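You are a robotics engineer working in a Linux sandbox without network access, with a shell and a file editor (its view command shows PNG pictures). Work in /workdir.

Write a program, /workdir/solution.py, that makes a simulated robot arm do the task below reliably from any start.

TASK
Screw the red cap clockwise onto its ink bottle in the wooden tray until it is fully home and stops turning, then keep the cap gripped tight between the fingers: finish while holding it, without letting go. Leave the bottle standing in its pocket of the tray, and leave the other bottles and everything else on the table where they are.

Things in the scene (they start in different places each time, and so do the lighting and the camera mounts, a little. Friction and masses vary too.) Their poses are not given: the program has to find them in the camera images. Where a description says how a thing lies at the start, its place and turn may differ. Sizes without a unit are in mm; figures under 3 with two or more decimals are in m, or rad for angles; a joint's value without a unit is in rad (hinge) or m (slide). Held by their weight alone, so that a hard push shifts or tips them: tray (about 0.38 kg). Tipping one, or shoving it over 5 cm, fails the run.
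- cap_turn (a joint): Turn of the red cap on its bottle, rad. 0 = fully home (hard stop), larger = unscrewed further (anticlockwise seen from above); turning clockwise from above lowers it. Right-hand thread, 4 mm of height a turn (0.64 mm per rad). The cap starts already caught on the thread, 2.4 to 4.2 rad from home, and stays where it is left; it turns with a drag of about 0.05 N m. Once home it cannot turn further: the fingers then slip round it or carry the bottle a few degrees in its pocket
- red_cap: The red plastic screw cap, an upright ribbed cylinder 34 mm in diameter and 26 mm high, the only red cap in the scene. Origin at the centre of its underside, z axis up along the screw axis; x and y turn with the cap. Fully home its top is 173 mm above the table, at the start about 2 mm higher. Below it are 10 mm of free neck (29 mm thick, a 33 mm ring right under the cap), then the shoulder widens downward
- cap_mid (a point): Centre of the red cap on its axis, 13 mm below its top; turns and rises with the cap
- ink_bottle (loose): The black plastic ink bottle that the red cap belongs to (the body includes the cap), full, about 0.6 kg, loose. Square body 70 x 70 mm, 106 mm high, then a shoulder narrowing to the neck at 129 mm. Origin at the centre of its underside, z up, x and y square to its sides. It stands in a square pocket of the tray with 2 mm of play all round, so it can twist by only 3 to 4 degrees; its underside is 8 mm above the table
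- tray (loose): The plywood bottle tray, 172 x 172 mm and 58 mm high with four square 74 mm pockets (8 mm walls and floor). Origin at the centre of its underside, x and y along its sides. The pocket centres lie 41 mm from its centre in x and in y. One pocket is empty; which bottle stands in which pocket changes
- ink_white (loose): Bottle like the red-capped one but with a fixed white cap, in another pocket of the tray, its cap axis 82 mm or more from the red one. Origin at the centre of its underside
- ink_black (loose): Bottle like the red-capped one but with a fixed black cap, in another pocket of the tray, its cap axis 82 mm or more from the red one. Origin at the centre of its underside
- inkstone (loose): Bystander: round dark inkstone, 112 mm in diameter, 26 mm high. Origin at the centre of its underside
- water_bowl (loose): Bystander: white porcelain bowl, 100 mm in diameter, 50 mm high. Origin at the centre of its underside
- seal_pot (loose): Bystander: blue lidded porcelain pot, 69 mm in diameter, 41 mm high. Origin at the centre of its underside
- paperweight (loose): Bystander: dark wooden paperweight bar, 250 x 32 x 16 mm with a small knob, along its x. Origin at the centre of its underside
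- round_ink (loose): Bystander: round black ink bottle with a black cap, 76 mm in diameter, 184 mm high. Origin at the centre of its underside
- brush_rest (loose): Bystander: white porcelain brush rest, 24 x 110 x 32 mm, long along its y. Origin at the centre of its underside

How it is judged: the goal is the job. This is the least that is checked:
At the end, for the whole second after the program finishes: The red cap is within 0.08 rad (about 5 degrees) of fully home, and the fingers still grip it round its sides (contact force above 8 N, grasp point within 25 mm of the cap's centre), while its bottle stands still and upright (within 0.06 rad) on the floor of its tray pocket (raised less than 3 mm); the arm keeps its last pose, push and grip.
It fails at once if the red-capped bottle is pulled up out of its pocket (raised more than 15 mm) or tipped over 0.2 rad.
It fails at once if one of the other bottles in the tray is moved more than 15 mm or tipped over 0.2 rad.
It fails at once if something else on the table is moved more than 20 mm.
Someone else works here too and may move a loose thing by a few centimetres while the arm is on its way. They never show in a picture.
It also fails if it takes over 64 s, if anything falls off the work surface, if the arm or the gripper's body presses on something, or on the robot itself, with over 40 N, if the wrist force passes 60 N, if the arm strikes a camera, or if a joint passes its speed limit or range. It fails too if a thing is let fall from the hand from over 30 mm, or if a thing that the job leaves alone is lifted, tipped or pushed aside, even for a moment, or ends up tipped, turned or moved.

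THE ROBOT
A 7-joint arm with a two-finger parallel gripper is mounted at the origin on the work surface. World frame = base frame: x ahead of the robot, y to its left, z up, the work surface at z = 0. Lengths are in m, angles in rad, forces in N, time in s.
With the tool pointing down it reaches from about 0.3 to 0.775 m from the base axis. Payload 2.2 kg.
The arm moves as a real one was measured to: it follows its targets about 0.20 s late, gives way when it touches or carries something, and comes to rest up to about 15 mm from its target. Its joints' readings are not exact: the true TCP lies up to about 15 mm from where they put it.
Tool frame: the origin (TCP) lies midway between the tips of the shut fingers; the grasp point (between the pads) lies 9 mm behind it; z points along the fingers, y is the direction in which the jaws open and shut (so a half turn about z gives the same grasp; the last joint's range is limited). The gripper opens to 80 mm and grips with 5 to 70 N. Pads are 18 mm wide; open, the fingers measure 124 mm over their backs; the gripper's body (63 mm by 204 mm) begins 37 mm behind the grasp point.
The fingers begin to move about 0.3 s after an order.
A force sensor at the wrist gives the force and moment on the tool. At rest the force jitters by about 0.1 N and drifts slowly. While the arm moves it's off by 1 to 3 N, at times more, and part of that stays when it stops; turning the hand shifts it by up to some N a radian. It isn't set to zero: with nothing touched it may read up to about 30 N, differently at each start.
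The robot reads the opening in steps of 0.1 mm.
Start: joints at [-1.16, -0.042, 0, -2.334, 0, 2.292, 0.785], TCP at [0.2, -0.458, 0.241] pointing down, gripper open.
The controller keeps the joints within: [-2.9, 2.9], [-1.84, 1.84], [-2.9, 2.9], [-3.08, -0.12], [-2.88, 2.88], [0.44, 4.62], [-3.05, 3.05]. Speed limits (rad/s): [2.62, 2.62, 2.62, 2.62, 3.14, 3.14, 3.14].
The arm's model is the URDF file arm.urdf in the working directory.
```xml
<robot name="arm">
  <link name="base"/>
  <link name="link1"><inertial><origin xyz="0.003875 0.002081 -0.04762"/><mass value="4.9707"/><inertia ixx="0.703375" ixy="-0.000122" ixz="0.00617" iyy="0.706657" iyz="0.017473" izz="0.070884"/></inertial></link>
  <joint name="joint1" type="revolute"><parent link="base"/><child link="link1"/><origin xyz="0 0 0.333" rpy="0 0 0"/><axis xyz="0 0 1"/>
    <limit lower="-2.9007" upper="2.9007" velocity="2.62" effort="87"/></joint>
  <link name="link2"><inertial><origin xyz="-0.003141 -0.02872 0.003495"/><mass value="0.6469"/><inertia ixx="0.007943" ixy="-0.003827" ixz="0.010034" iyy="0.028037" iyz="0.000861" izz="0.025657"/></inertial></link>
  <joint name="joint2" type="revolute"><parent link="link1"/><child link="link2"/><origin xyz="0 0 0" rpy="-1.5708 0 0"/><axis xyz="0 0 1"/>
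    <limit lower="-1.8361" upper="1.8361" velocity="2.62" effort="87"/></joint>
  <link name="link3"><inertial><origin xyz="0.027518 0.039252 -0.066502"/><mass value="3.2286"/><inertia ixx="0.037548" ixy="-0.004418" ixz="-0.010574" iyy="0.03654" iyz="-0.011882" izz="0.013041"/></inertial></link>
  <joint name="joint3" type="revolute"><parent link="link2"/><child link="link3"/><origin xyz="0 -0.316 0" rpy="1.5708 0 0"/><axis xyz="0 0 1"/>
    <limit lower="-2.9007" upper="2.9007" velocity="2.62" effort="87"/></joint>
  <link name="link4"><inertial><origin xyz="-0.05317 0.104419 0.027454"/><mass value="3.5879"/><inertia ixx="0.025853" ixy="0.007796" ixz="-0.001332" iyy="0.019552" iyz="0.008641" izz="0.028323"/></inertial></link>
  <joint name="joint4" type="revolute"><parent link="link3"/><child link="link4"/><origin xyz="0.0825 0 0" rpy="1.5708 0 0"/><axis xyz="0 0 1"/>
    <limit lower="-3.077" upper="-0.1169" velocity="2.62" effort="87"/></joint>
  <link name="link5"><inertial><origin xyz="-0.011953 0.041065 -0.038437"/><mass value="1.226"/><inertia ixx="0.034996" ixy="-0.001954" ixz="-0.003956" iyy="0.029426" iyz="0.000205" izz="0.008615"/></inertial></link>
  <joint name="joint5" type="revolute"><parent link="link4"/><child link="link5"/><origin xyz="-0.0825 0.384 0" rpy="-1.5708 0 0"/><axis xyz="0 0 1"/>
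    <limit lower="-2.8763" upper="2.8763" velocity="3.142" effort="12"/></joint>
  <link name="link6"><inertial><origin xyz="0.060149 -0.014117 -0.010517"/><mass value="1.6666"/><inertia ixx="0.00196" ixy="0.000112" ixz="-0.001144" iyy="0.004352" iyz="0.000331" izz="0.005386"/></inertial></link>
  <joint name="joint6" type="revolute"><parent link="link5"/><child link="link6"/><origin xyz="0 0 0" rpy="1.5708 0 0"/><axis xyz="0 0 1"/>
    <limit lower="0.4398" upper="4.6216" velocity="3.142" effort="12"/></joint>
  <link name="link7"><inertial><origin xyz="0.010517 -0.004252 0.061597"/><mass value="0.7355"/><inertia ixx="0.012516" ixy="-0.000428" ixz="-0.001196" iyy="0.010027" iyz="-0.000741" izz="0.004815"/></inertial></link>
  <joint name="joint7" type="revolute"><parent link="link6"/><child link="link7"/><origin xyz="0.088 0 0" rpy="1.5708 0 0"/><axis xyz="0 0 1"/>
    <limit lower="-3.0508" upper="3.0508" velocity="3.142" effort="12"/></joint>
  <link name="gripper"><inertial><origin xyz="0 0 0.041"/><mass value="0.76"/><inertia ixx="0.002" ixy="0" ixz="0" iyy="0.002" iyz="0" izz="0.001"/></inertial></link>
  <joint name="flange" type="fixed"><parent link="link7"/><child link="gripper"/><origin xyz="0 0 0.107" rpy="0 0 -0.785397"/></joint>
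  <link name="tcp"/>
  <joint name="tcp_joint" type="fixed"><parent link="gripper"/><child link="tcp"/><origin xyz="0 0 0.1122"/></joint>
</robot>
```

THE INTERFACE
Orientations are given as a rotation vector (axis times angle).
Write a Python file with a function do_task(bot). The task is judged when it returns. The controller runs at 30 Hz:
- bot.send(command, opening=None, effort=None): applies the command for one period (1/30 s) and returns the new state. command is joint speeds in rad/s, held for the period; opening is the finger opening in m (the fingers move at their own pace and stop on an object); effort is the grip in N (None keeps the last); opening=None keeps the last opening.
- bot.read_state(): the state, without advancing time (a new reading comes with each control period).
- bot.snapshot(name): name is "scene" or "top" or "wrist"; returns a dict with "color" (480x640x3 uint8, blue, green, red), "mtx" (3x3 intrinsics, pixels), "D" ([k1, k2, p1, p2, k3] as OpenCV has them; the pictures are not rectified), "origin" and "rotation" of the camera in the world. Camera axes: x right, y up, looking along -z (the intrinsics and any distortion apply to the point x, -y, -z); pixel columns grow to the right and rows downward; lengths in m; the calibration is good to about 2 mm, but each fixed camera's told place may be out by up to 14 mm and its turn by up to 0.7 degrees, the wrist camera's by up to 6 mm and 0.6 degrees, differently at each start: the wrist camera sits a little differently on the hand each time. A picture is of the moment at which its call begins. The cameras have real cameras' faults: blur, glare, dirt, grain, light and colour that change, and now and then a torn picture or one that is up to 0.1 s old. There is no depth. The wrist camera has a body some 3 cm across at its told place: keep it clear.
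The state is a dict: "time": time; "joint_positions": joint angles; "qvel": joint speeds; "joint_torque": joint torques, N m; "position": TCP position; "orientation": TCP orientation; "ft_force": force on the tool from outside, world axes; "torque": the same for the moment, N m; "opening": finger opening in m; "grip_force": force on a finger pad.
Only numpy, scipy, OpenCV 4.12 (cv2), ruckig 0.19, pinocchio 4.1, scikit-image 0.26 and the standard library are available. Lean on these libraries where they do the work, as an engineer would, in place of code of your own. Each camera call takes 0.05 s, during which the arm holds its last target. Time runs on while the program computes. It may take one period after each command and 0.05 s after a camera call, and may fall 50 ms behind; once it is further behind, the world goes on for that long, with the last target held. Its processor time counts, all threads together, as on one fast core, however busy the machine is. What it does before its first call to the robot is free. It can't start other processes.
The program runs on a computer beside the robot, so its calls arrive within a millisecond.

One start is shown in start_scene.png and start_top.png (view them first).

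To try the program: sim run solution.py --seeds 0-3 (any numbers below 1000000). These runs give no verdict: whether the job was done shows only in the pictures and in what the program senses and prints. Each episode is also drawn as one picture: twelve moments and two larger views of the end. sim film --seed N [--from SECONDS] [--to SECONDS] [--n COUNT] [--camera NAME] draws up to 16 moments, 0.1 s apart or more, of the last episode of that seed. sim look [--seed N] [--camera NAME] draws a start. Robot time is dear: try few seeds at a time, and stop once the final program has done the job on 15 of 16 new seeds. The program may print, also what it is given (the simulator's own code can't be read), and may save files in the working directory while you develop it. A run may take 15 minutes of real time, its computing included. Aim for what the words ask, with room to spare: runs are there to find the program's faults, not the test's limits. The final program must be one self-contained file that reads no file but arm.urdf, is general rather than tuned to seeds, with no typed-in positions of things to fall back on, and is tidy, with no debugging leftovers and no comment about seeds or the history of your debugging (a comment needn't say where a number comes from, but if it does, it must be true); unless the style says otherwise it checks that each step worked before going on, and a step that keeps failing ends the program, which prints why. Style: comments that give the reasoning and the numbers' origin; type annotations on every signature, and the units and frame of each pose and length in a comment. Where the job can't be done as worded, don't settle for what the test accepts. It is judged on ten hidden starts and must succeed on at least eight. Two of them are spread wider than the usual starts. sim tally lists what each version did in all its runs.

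View /workdir/start_scene.png

View /workdir/start_top.png

```bash
cd /workdir; ls -la; sim --help; sim run --help; sim look --help; sim film --help; nproc; python3 -V
```

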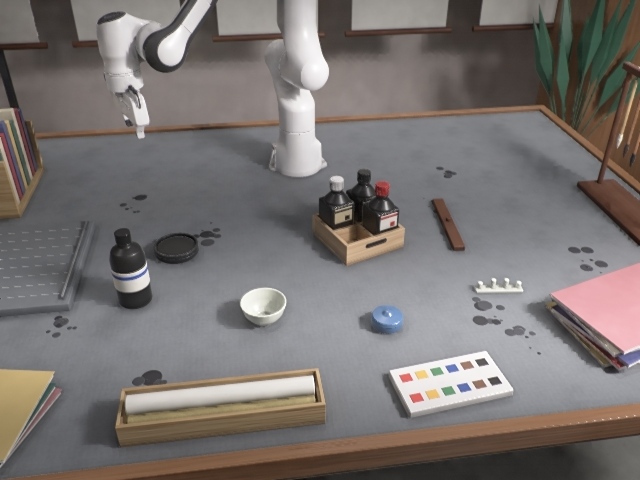

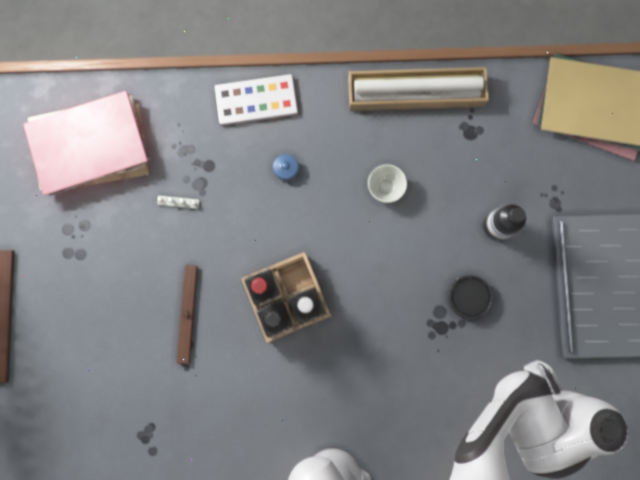

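```text
total 604
drwxr-xr-x  3 agent agent   4096 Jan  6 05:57 .
drwxr-xr-x 23 root  root    4096 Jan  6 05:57 ..
-rw-r--r--  1 agent agent   3568 Jan  1  1970 arm.urdf
drwxr-xr-x  2 agent agent   4096 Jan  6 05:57 pics
-rw-r--r--  1 agent agent 341776 Jan  1  1970 start_scene.png
-rw-r--r--  1 agent agent 257016 Jan  1  1970 start_top.png
usage: sim [-h] {run,look,film,tally} ...

positional arguments:
  {run,look,film,tally}

options:
  -h, --help            show this help message and exit
usage: sim run [-h] [--seeds SEEDS] [--film] program

positional arguments:
  program

options:
  -h, --help     show this help message and exit
  --seeds SEEDS
  --film
usage: sim look [-h] [--seed SEED] [--camera CAMERA]

options:
  -h, --help       show this help message and exit
  --seed SEED
  --camera CAMERA
usage: sim film [-h] [--seed SEED] [--from START] [--to STOP] [--n N]
                [--camera CAMERA]

options:
  -h, --help       show this help message and exit
  --seed SEED
  --from START
  --to STOP
  --n N
  --camera CAMERA
4
Python 3.13.15
```

```bash
cd /workdir; for s in 1 2 3 4 5 6; do for c in top scene; do sim look --seed $s --camera $c; done; done; sim look --seed 1 --camera wrist; ls pics; sim tally
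```

```text
picture: /workdir/pics/look_1.png
picture: /workdir/pics/look_2.png
picture: /workdir/pics/look_3.png
picture: /workdir/pics/look_4.png
picture: /workdir/pics/look_5.png
picture: /workdir/pics/look_6.png
picture: /workdir/pics/look_7.png
picture: /workdir/pics/look_8.png
picture: /workdir/pics/look_9.png
picture: /workdir/pics/look_10.png
picture: /workdir/pics/look_11.png
picture: /workdir/pics/look_12.png
picture: /workdir/pics/look_13.png
look_1.png
look_10.png
look_11.png
look_12.png
look_13.png
look_2.png
look_3.png
look_4.png
look_5.png
look_6.png
look_7.png
look_8.png
look_9.png
no runs yet
```

```bash
cd /workdir; python3 -c "
import cv2,numpy as np
im=[cv2.imread(f'pics/look_{i}.png') for i in range(1,14)]
print([i.shape for i in im])
cv2.imwrite('m1.png',np.vstack([np.hstack(im[0:6:2]),np.hstack(im[6:12:2])]))
cv2.imwrite('m2.png',np.vstack([np.hstack(im[1:6:2]),np.hstack(im[7:12:2])]))
"
```

View /workdir/m1.png

View /workdir/m2.png

View /workdir/pics/look_13.png

```text
[(480, 640, 3), (480, 640, 3), (480, 640, 3), (480, 640, 3), (480, 640, 3), (480, 640, 3), (480, 640, 3), (480, 640, 3), (480, 640, 3), (480, 640, 3), (480, 640, 3), (480, 640, 3), (480, 640, 3)]
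```

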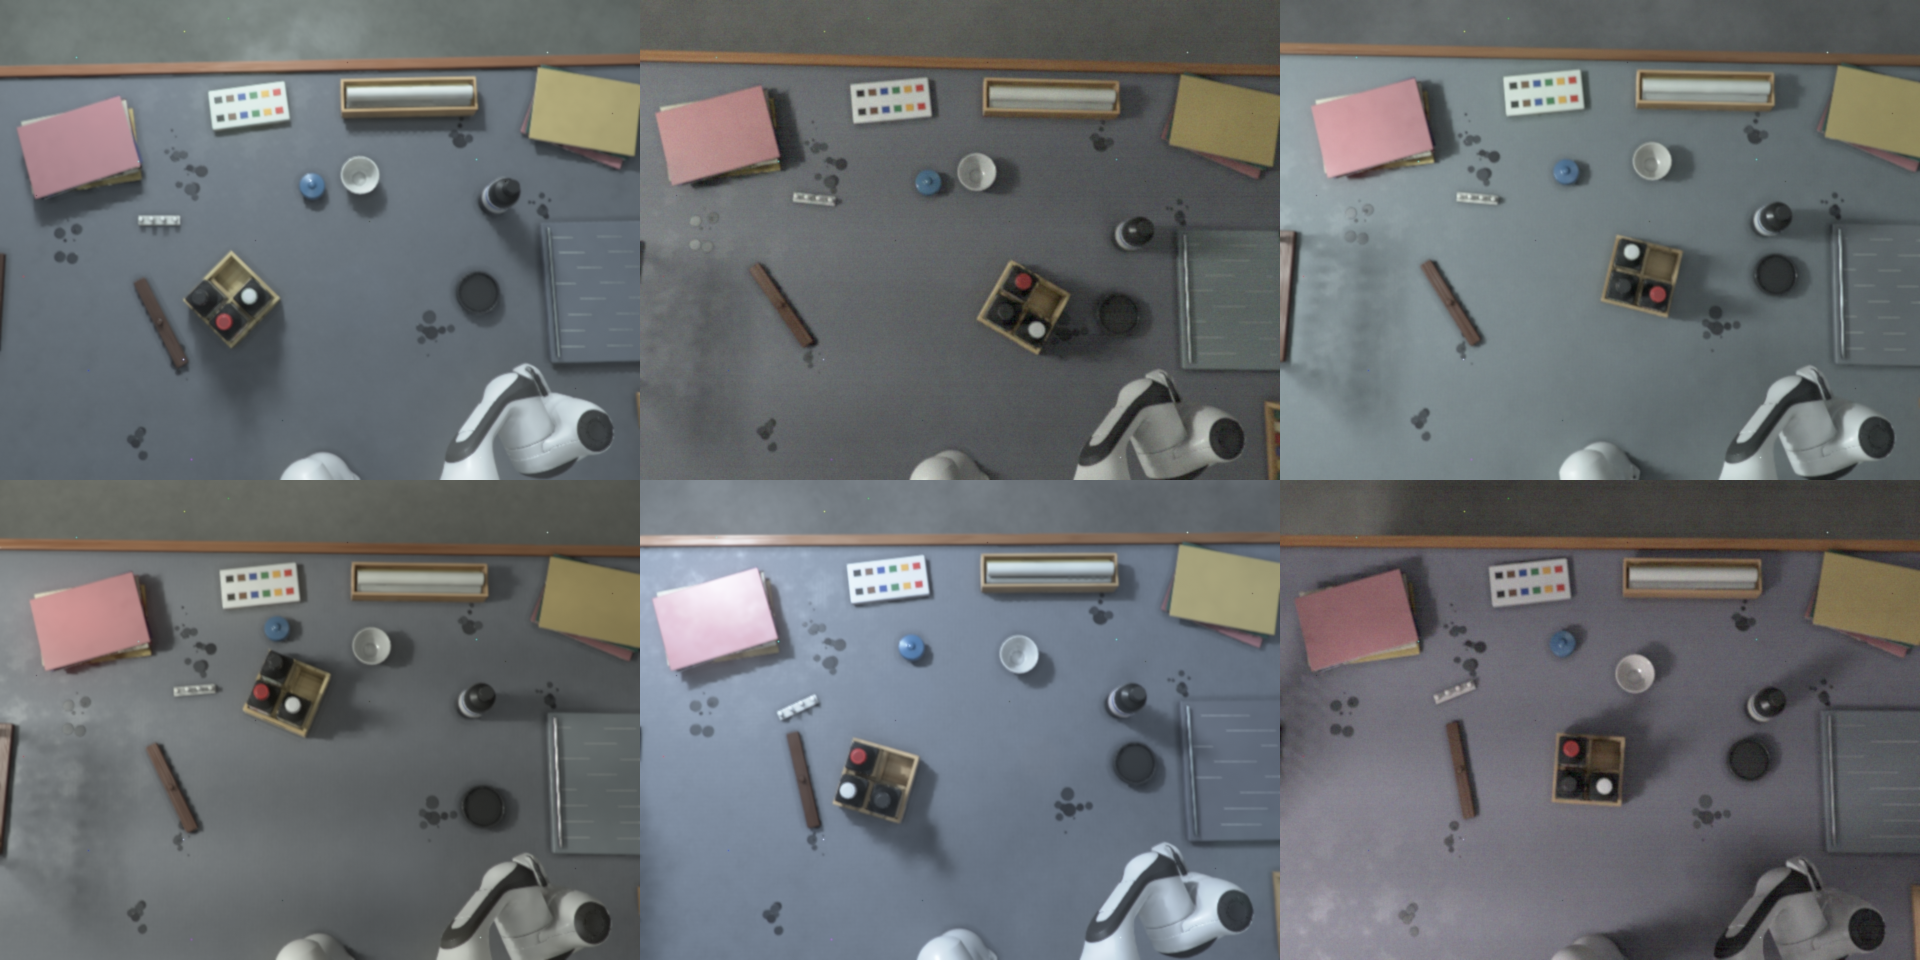

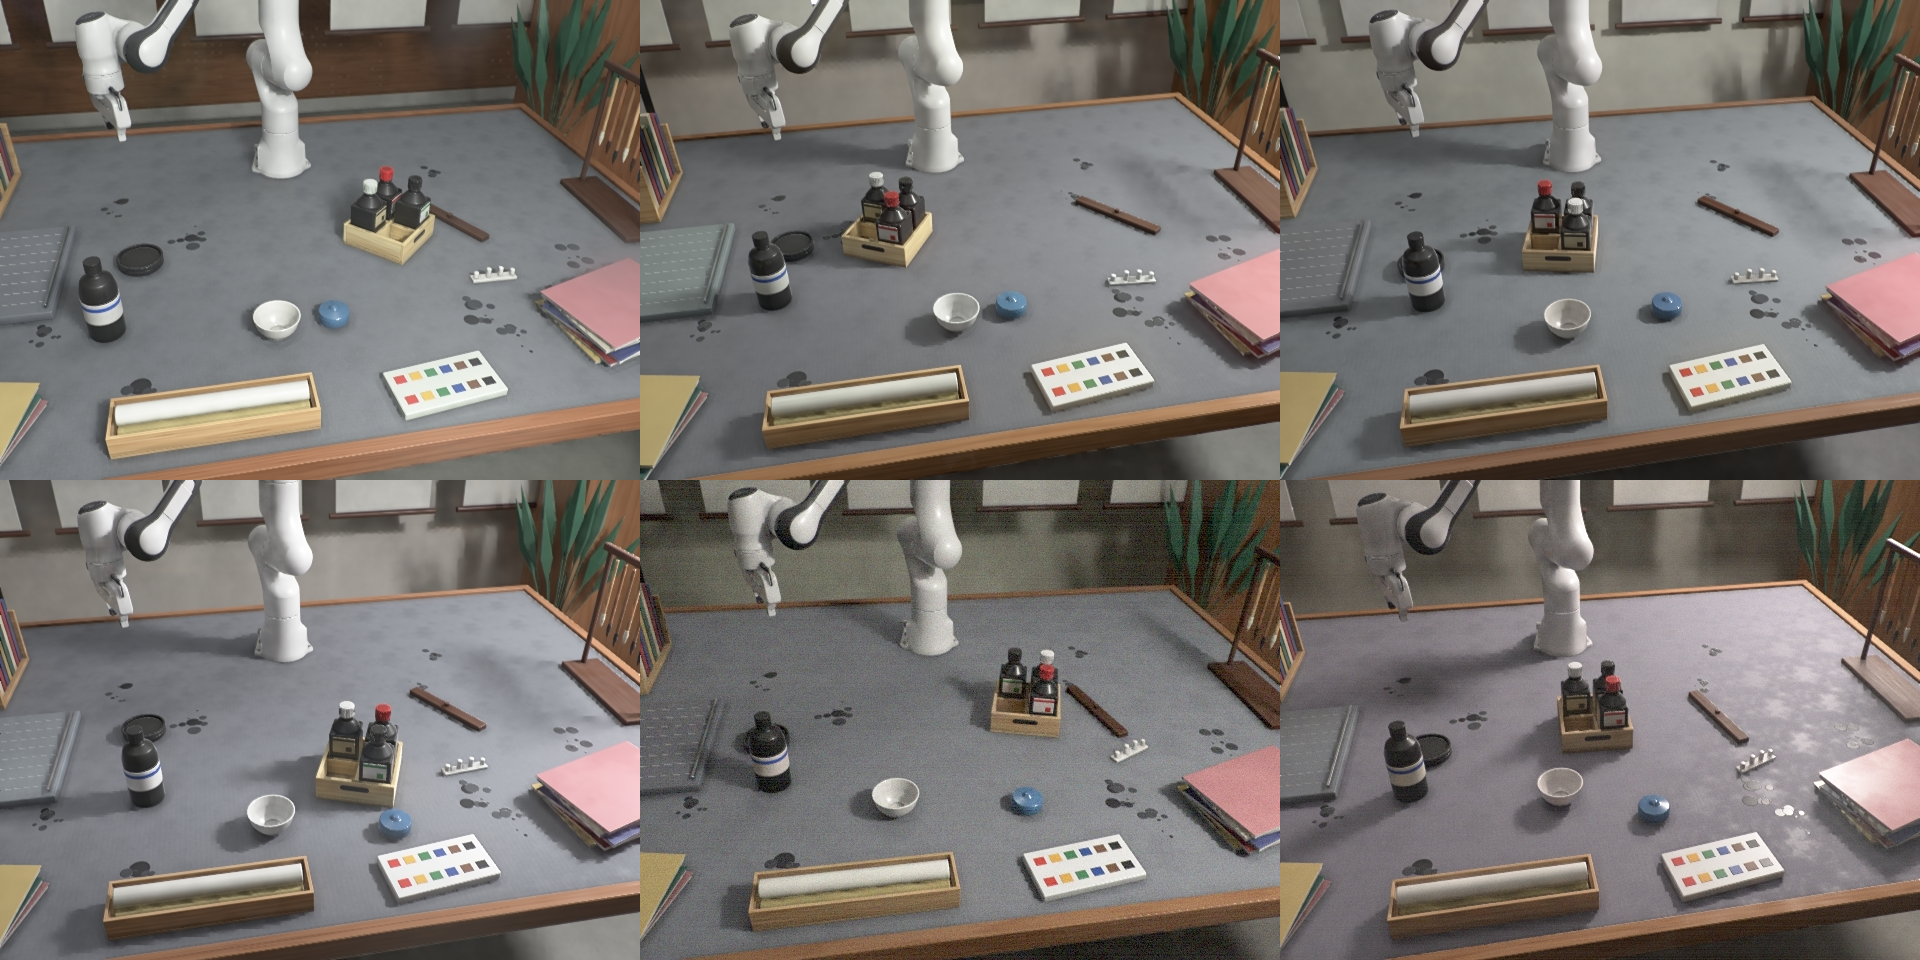

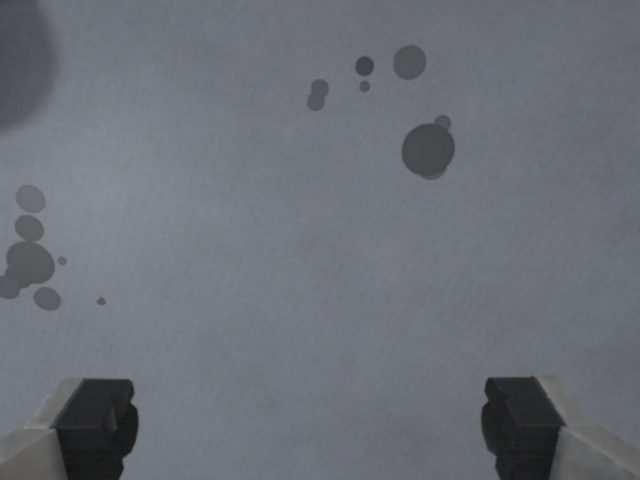

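```bash
mkdir -p /workdir/dev /workdir/logs; cd /workdir; cat > dev/probe.py <<'E'
import numpy as np, cv2, pinocchio as pin, pickle, time
from scipy.spatial.transform import Rotation as Rot
m=pin.buildModelFromUrdf('arm.urdf'); d=m.createData(); fid=m.getFrameId('tcp')
def fk(q):
    pin.framesForwardKinematics(m,d,q); return d.oMf[fid].copy()
def ik(p,q0,q7):
    q=q0.copy(); q[6]=q7
    for _ in range(100):
        T=fk(q); J=pin.computeFrameJacobian(m,d,q,fid,pin.LOCAL_WORLD_ALIGNED)
        e=np.r_[p-T.translation,np.cross(T.rotation[:,2],[0,0,-1])[:2]]
        idx=[0,1,3,4,5]
        q[idx]+=np.clip(np.linalg.solve(J[:5][:,idx],e),-.2,.2)
    return q
def do_task(bot):
    L=[];S=[]
    s=bot.read_state(); print(s); qc=np.array(s['joint_positions'])
    def snap(n,tag):
        st=bot.read_state(); im=bot.snapshot(n); S.append((n,tag,st,im)); return im
    def send(v,**k):
        nonlocal qc
        s=bot.send(v,**k); qc=qc+v/30; L.append((qc.copy(),s)); return s
    def move(q,T,**k):
        q0=qc.copy(); n=int(T*30)
        for i in range(1,n+1):
            u=i/n; send((q0+(q-q0)*(10*u**3-15*u**4+6*u**5)-qc)*30,**k)
    def wait(T,**k):
        for i in range(int(T*30)): send(np.zeros(7),**k)
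    for n in ['scene','wrist','top']:
        im=snap(n,'start'); print(n,{k:v for k,v in im.items() if k!='color'})
    c=cv2.GaussianBlur(im['color'],(0,0),2).astype(float)
    r=(c[...,2]-np.maximum(c[...,0],c[...,1]))/(c[...,2]+20); r[:140]=0; r[:,:150]=0; r[:,500:]=0
    v,u=np.unravel_index(r.argmax(),r.shape)
    x=cv2.undistortPoints(np.array([[[u,v]]],float),np.array(im['mtx']),np.array(im['D'])).ravel()
    R=np.array(im['rotation']); R=R if R.shape==(3,3) else Rot.from_rotvec(R).as_matrix()
    ray=R@[x[0],-x[1],-1]; o=np.array(im['origin']); p=o+ray*(0.175-o[2])/ray[2]; print(p)
    move(ik(fk(qc).translation+[0,0,.06],qc,qc[6]),1)
    move(ik(p+[0,0,.1],qc,0.8),2.5); wait(1.5); snap('wrist','hi')
    move(ik(p+[0,0,.04],qc,0.8),1.5); wait(1.5); snap('wrist','lo')
    for a in [2.4,0.8,-0.8,-2.4]:
        q=qc.copy(); q[6]=a; move(q,1.6); wait(1); snap('wrist',f'lo{a}')
    wait(1.5,opening=0.0);snap('wrist','shut'); wait(1.5,opening=0.06);snap('wrist','60'); snap('top','e'); snap('scene','e')
    # slow ramps to see stiction
    for dv in ([.004,0,0],[0,.004,0],[0,0,.004]):
        p0=fk(qc).translation; q0=qc.copy()
        move(ik(p0+dv,qc,qc[6]),1); wait(.7); move(q0,1); wait(.7)
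    q=qc.copy(); q[6]=2.4; move(q,8); wait(1)
    pickle.dump((L,S),open('logs/probe.pkl','wb'))
E
sim run dev/probe.py --seeds 1
```

```text
seed 1: ran (42.55 s)
  peaks (forces smoothed over 0.04 s; joint_speed as a share of its limit): {'wrist_N': 1.32, 'joint_speed': 0.58}
  printed:
    {'time': 0.0, 'joint_positions': array([-1.16009565e+00, -4.07859907e-02,  1.49759228e-04, -2.33369638e+00,
            4.56683385e-06,  2.29256778e+00,  7.85393086e-01]), 'qvel': array([-0.00180021, -0.00013815,  0.00203276,  0.0014869 ,  0.00114641,
            0.00168525,  0.00047158]), 'joint_torque': array([-9.49000955e-03, -2.68006949e+01, -3.51574841e-02,  2.06787562e+01,
            4.72302251e-01,  2.25035814e+00,  2.59582263e-02]), 'position': array([ 0.19975802, -0.45853675,  0.24096635]), 'orientation': array([-2.62771697e+00,  1.72149418e+00,  4.52437652e-04]), 'ft_force': array([  2.33762173, -14.6911248 ,  -6.69138522]), 'torque': array([ 0.03126626, -0.00770383,  0.01223924]), 'grip_force': 0.0, 'opening': 0.08047599999999999}
    scene {'mtx': array([[616.66666667,   0.        , 319.5       ],
           [  0.        , 616.66666667, 239.5       ],
           [  0.        ,   0.        ,   1.        ]]), 'D': array([0., 0., 0., 0., 0.]), 'origin': array([ 1.76022425, -0.21607984,  0.8725199 ]), 'rotation': array([0.83142077, 0.67523195, 1.26899459])}
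    wrist {'mtx': array([[490.5 ,   0.  , 316.42],
           [  0.  , 490.5 , 217.2 ],
           [  0.  ,   0.  ,   1.  ]]), 'D': array([-0.,  0.,  0.,  0.,  0.]), 'origin': array([ 0.23110057, -0.52889277,  0.33384248]), 'rotation': array([-0.10293717,  0.49473204, -2.68927054])}
    top {'mtx': array([[605.66666667,   0.        , 320.26      ],
           [  0.        , 605.10666667, 234.06      ],
           [  0.        ,   0.        ,   1.        ]]), 'D': array([0., 0., 0., 0., 0.]), 'origin': array([0.37120775, 0.00442812, 1.57754153]), 'rotation': array([ 0.12615005, -0.11272951, -1.58790846])}
    [0.38808937 0.2277376  0.175     ]
seed 1 drawn, picture: /workdir/pics/film_1_1.png
1 run
```

```bash
cd /workdir; cat > dev/a1.py <<'E'
import pickle,numpy as np,cv2
from scipy.spatial.transform import Rotation as Rot
np.set_printoptions(precision=4,suppress=True,linewidth=160)
L,S=pickle.load(open('logs/probe.pkl','rb'))
ims=[]
for n,t,st,im in S:
    if n=='wrist':
        R=Rot.from_rotvec(st['orientation'])
        print(t,st['position'],R.inv().apply(im['origin']-st['position']),(R.inv()*Rot.from_rotvec(im['rotation'])).as_rotvec(),st['opening'])
        ims.append(im['color'])
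print((R.inv()*Rot.from_rotvec([s for s in S if s[0]=='wrist'][-1][3]['rotation'])).as_matrix())
cv2.imwrite('m1.png',np.vstack([np.hstack(ims[i:i+3]) for i in (0,3,6)]))
try:
    import matplotlib; print('mpl')
except Exception as e: print(e)
E
python3 dev/a1.py
```

View /workdir/m1.png

View /workdir/pics/film_1_1.png

```text
start [ 0.1998 -0.4585  0.241 ] [ 0.077  -0.0006 -0.0929] [2.0246 2.0219 0.3719] 0.08047599999999999
hi [0.3928 0.2292 0.2716] [ 0.077  -0.0007 -0.0929] [2.0246 2.0219 0.3719] 0.08047599999999999
lo [0.3889 0.227  0.216 ] [ 0.077  -0.0006 -0.0929] [2.0246 2.022  0.3719] 0.08047599999999999
lo2.4 [0.3892 0.2258 0.2157] [ 0.077  -0.0006 -0.0929] [2.0245 2.0219 0.3719] 0.08047599999999999
lo0.8 [0.3887 0.2269 0.2157] [ 0.077  -0.0006 -0.0929] [2.0246 2.0219 0.3719] 0.08047599999999999
lo-0.8 [0.3892 0.2272 0.216 ] [ 0.077  -0.0006 -0.0929] [2.0246 2.0219 0.3719] 0.08047599999999999
lo-2.4 [0.3891 0.2272 0.2159] [ 0.077  -0.0006 -0.0929] [2.0245 2.0219 0.3719] 0.08047599999999999
shut [0.3891 0.2272 0.2159] [ 0.077  -0.0006 -0.0929] [2.0246 2.0219 0.3719] 0.000472
60 [0.3891 0.2272 0.2158] [ 0.077  -0.0007 -0.0929] [2.0245 2.0219 0.3719] 0.059944
[[ 0.0012  0.9347  0.3555]
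 [ 1.     -0.0013 -0.0001]
 [ 0.0003  0.3555 -0.9347]]
No module named 'matplotlib'
```

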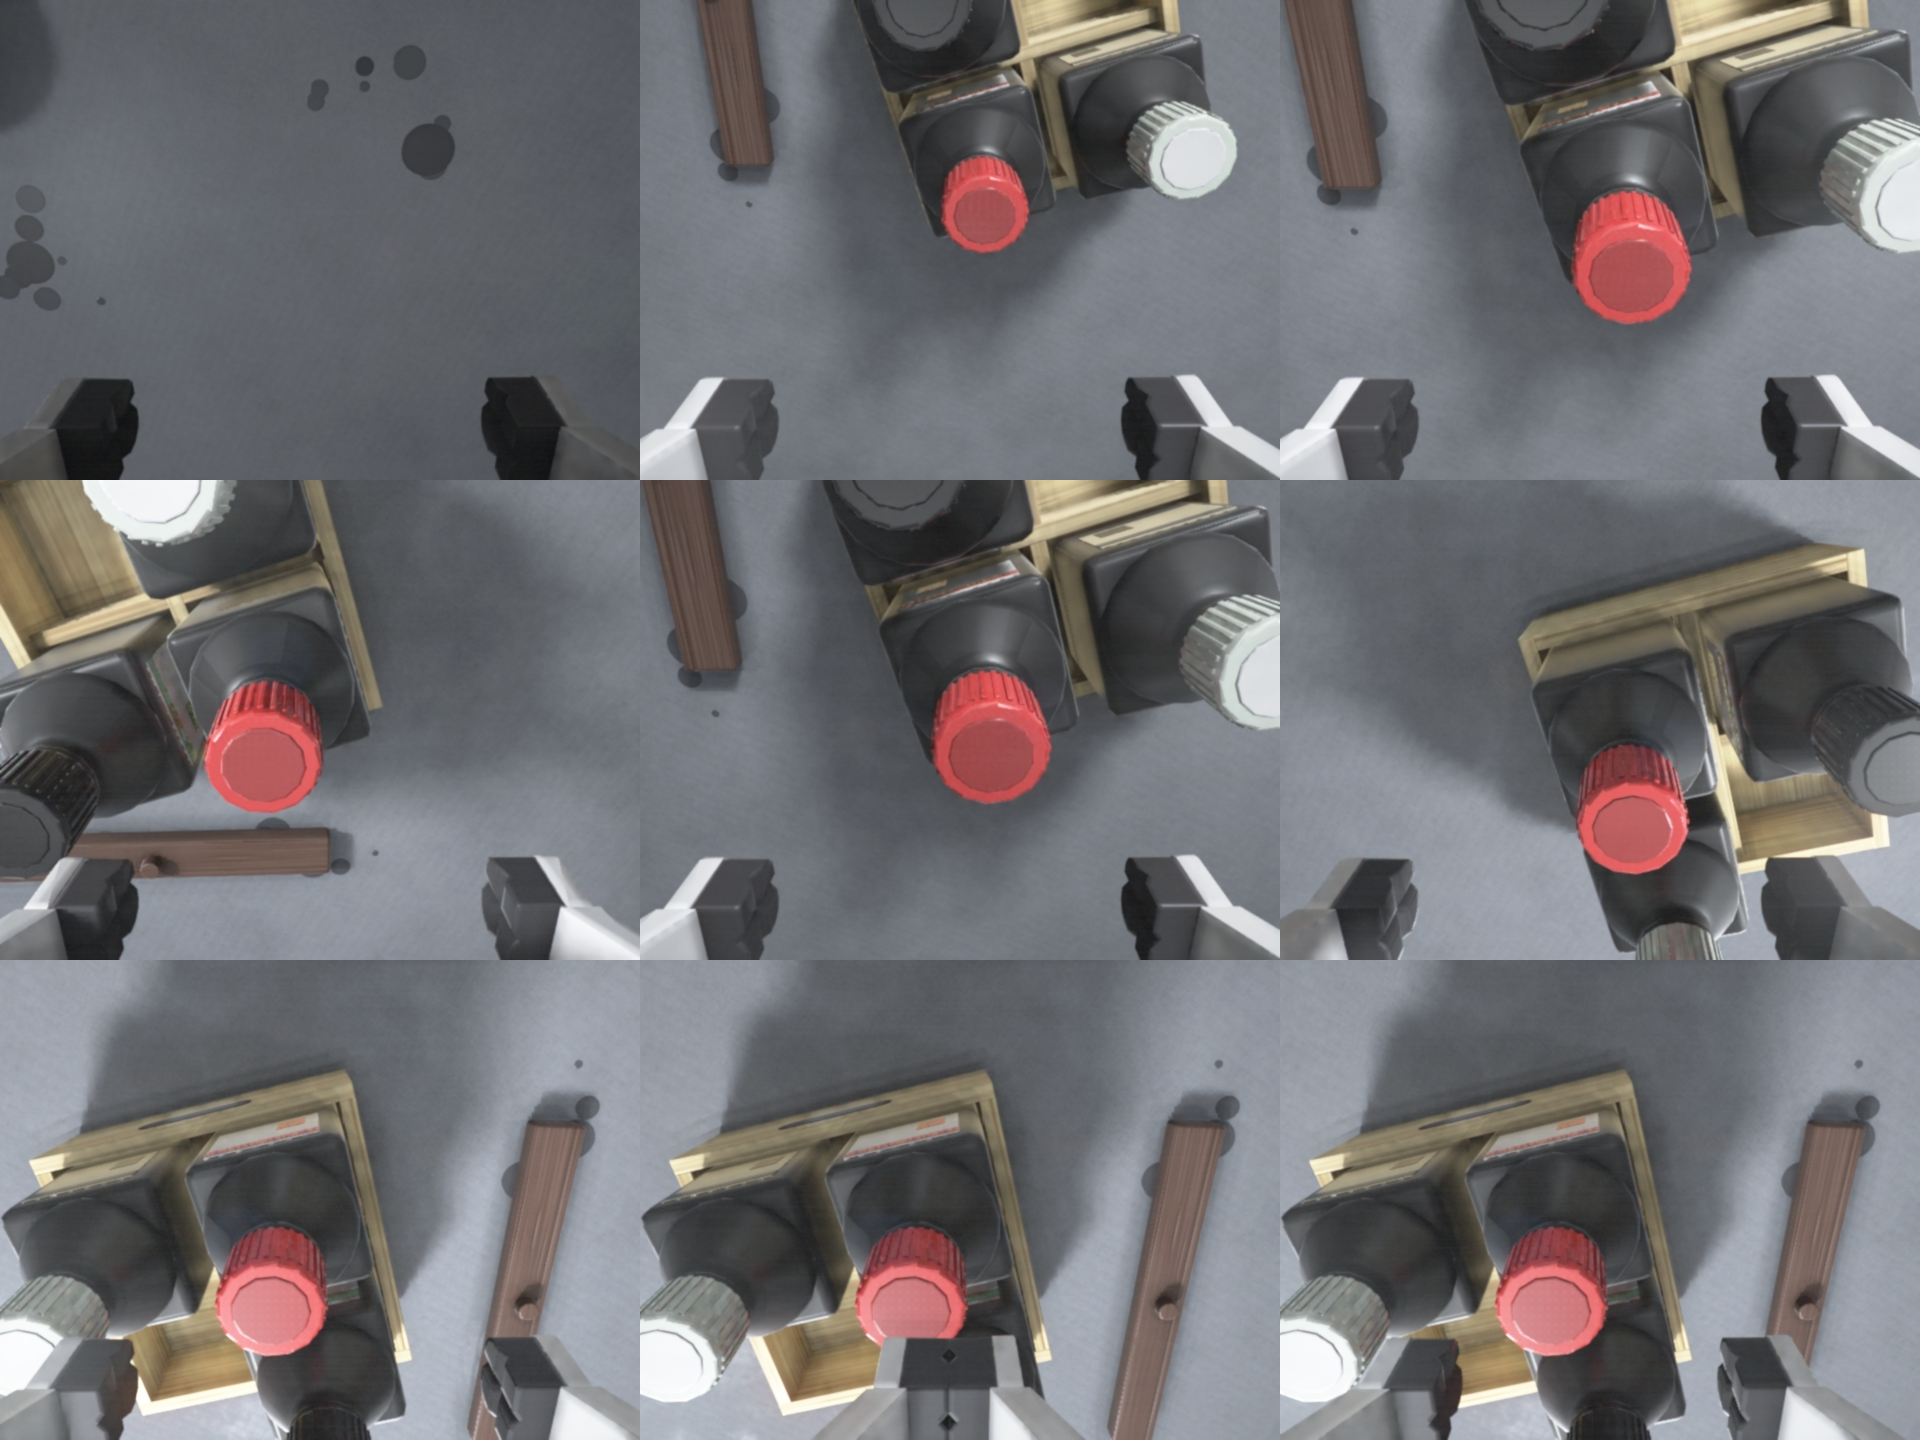

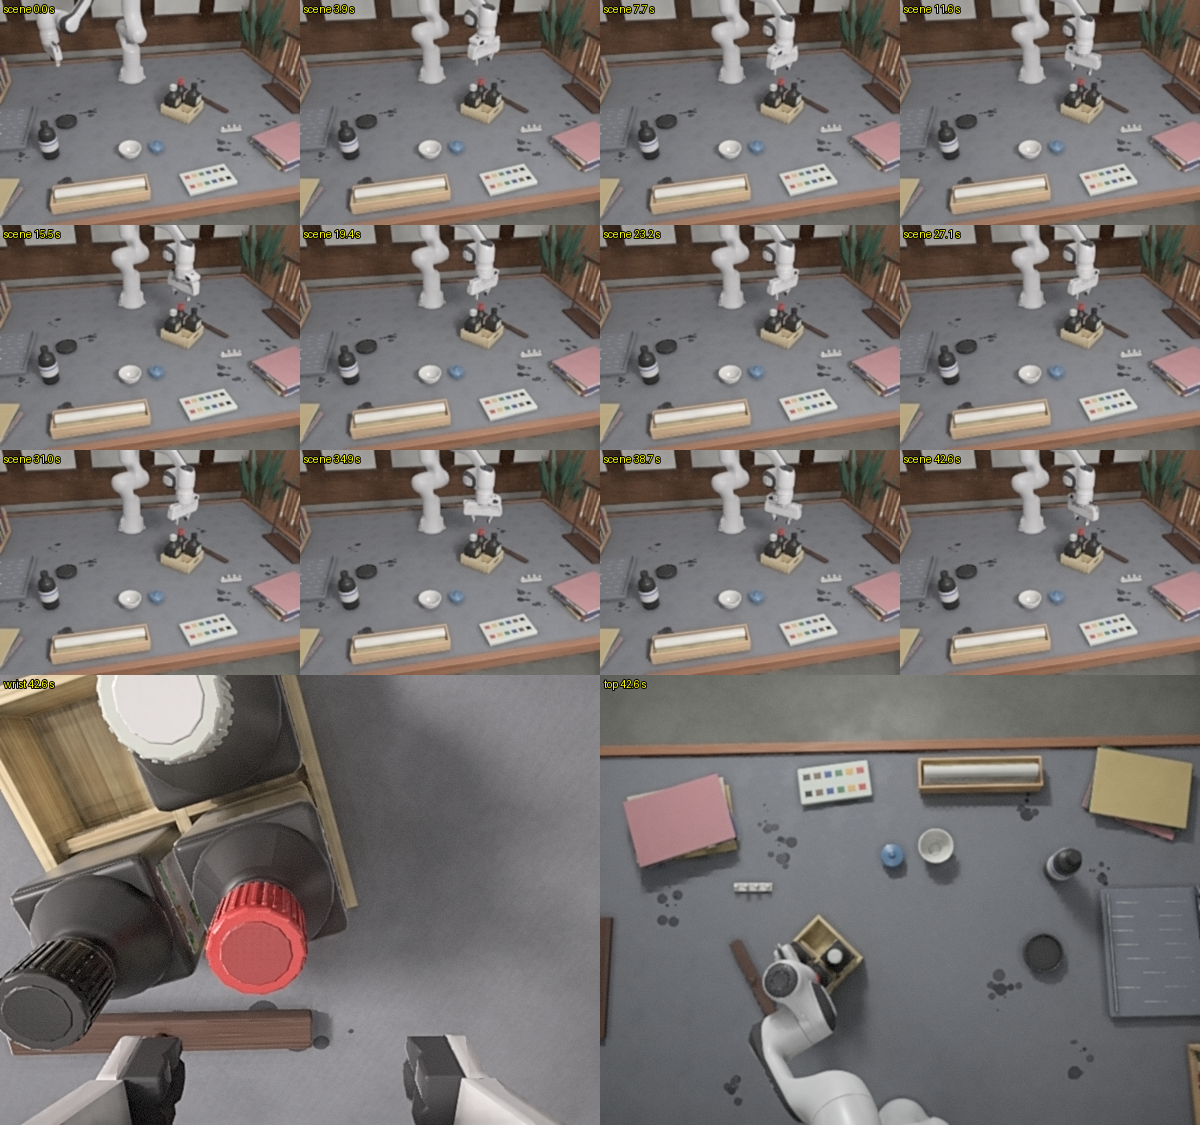

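```bash
cd /workdir; cat > dev/plot.py <<'E'
import numpy as np,cv2
COL=[(0,0,220),(0,150,0),(220,0,0),(0,160,200),(180,0,180),(160,160,0),(0,0,0)]
def plot(t,panels,fn=None,W=1500,H=200):
    out=[]
    for name,y in panels:
        y=np.asarray(y,float).reshape(len(t),-1); im=np.full((H,W,3),255,np.uint8)
        lo,hi=np.nanmin(y),np.nanmax(y); hi+=1e-9
        X=70+(t-t[0])/(t[-1]-t[0])*(W-80)
        for v in np.linspace(lo,hi,5):
            yy=int(H-12-(v-lo)/(hi-lo)*(H-30)); cv2.line(im,(70,yy),(W,yy),(225,)*3); cv2.putText(im,f'{v:.3g}',(2,yy+4),0,.42,(0,0,0))
        for s in np.arange(np.ceil(t[0]),t[-1],2 if t[-1]-t[0]>20 else 1):
            x=int(np.interp(s,t,X)); cv2.line(im,(x,0),(x,H),(225,)*3); cv2.putText(im,f'{s:.0f}',(x,H-1),0,.38,(0,0,0))
        for k in range(y.shape[1]):
            cv2.polylines(im,[np.c_[X,H-12-(y[:,k]-lo)/(hi-lo)*(H-30)].astype(np.int32)],False,COL[k%7],1,cv2.LINE_AA)
        cv2.putText(im,name,(80,13),0,.5,(0,0,0)); out.append(im)
    out=np.vstack(out)
    if fn: cv2.imwrite(fn,out)
    return out
E
cat > dev/a2.py <<'E'
import pickle,numpy as np,sys
sys.path.insert(0,'dev')
from plot import plot
from probe import fk
L,S=pickle.load(open('logs/probe.pkl','rb'))
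g=lambda k:np.array([s[k] for _,s in L]); t=g('time'); qc=np.array([q for q,_ in L])
pc=np.array([fk(q).translation for q in qc]); p=g('position')
plot(t,[('q7',np.c_[qc[:,6],g('joint_positions')[:,6]]),('q-qc',np.clip(g('joint_positions')-qc,-.02,.02)),('p-pc mm',np.clip((p-pc)*1e3,-10,10)),('p-pend',np.clip((p-p[-1])*1e3,-6,6)),('F',g('ft_force')-g('ft_force')[0]),('T',g('torque')),('Tz',g('torque')[:,2]),('tau7',g('joint_torque')[:,6])],'m1.png')
E
python3 dev/a2.py
```

View /workdir/m1.png

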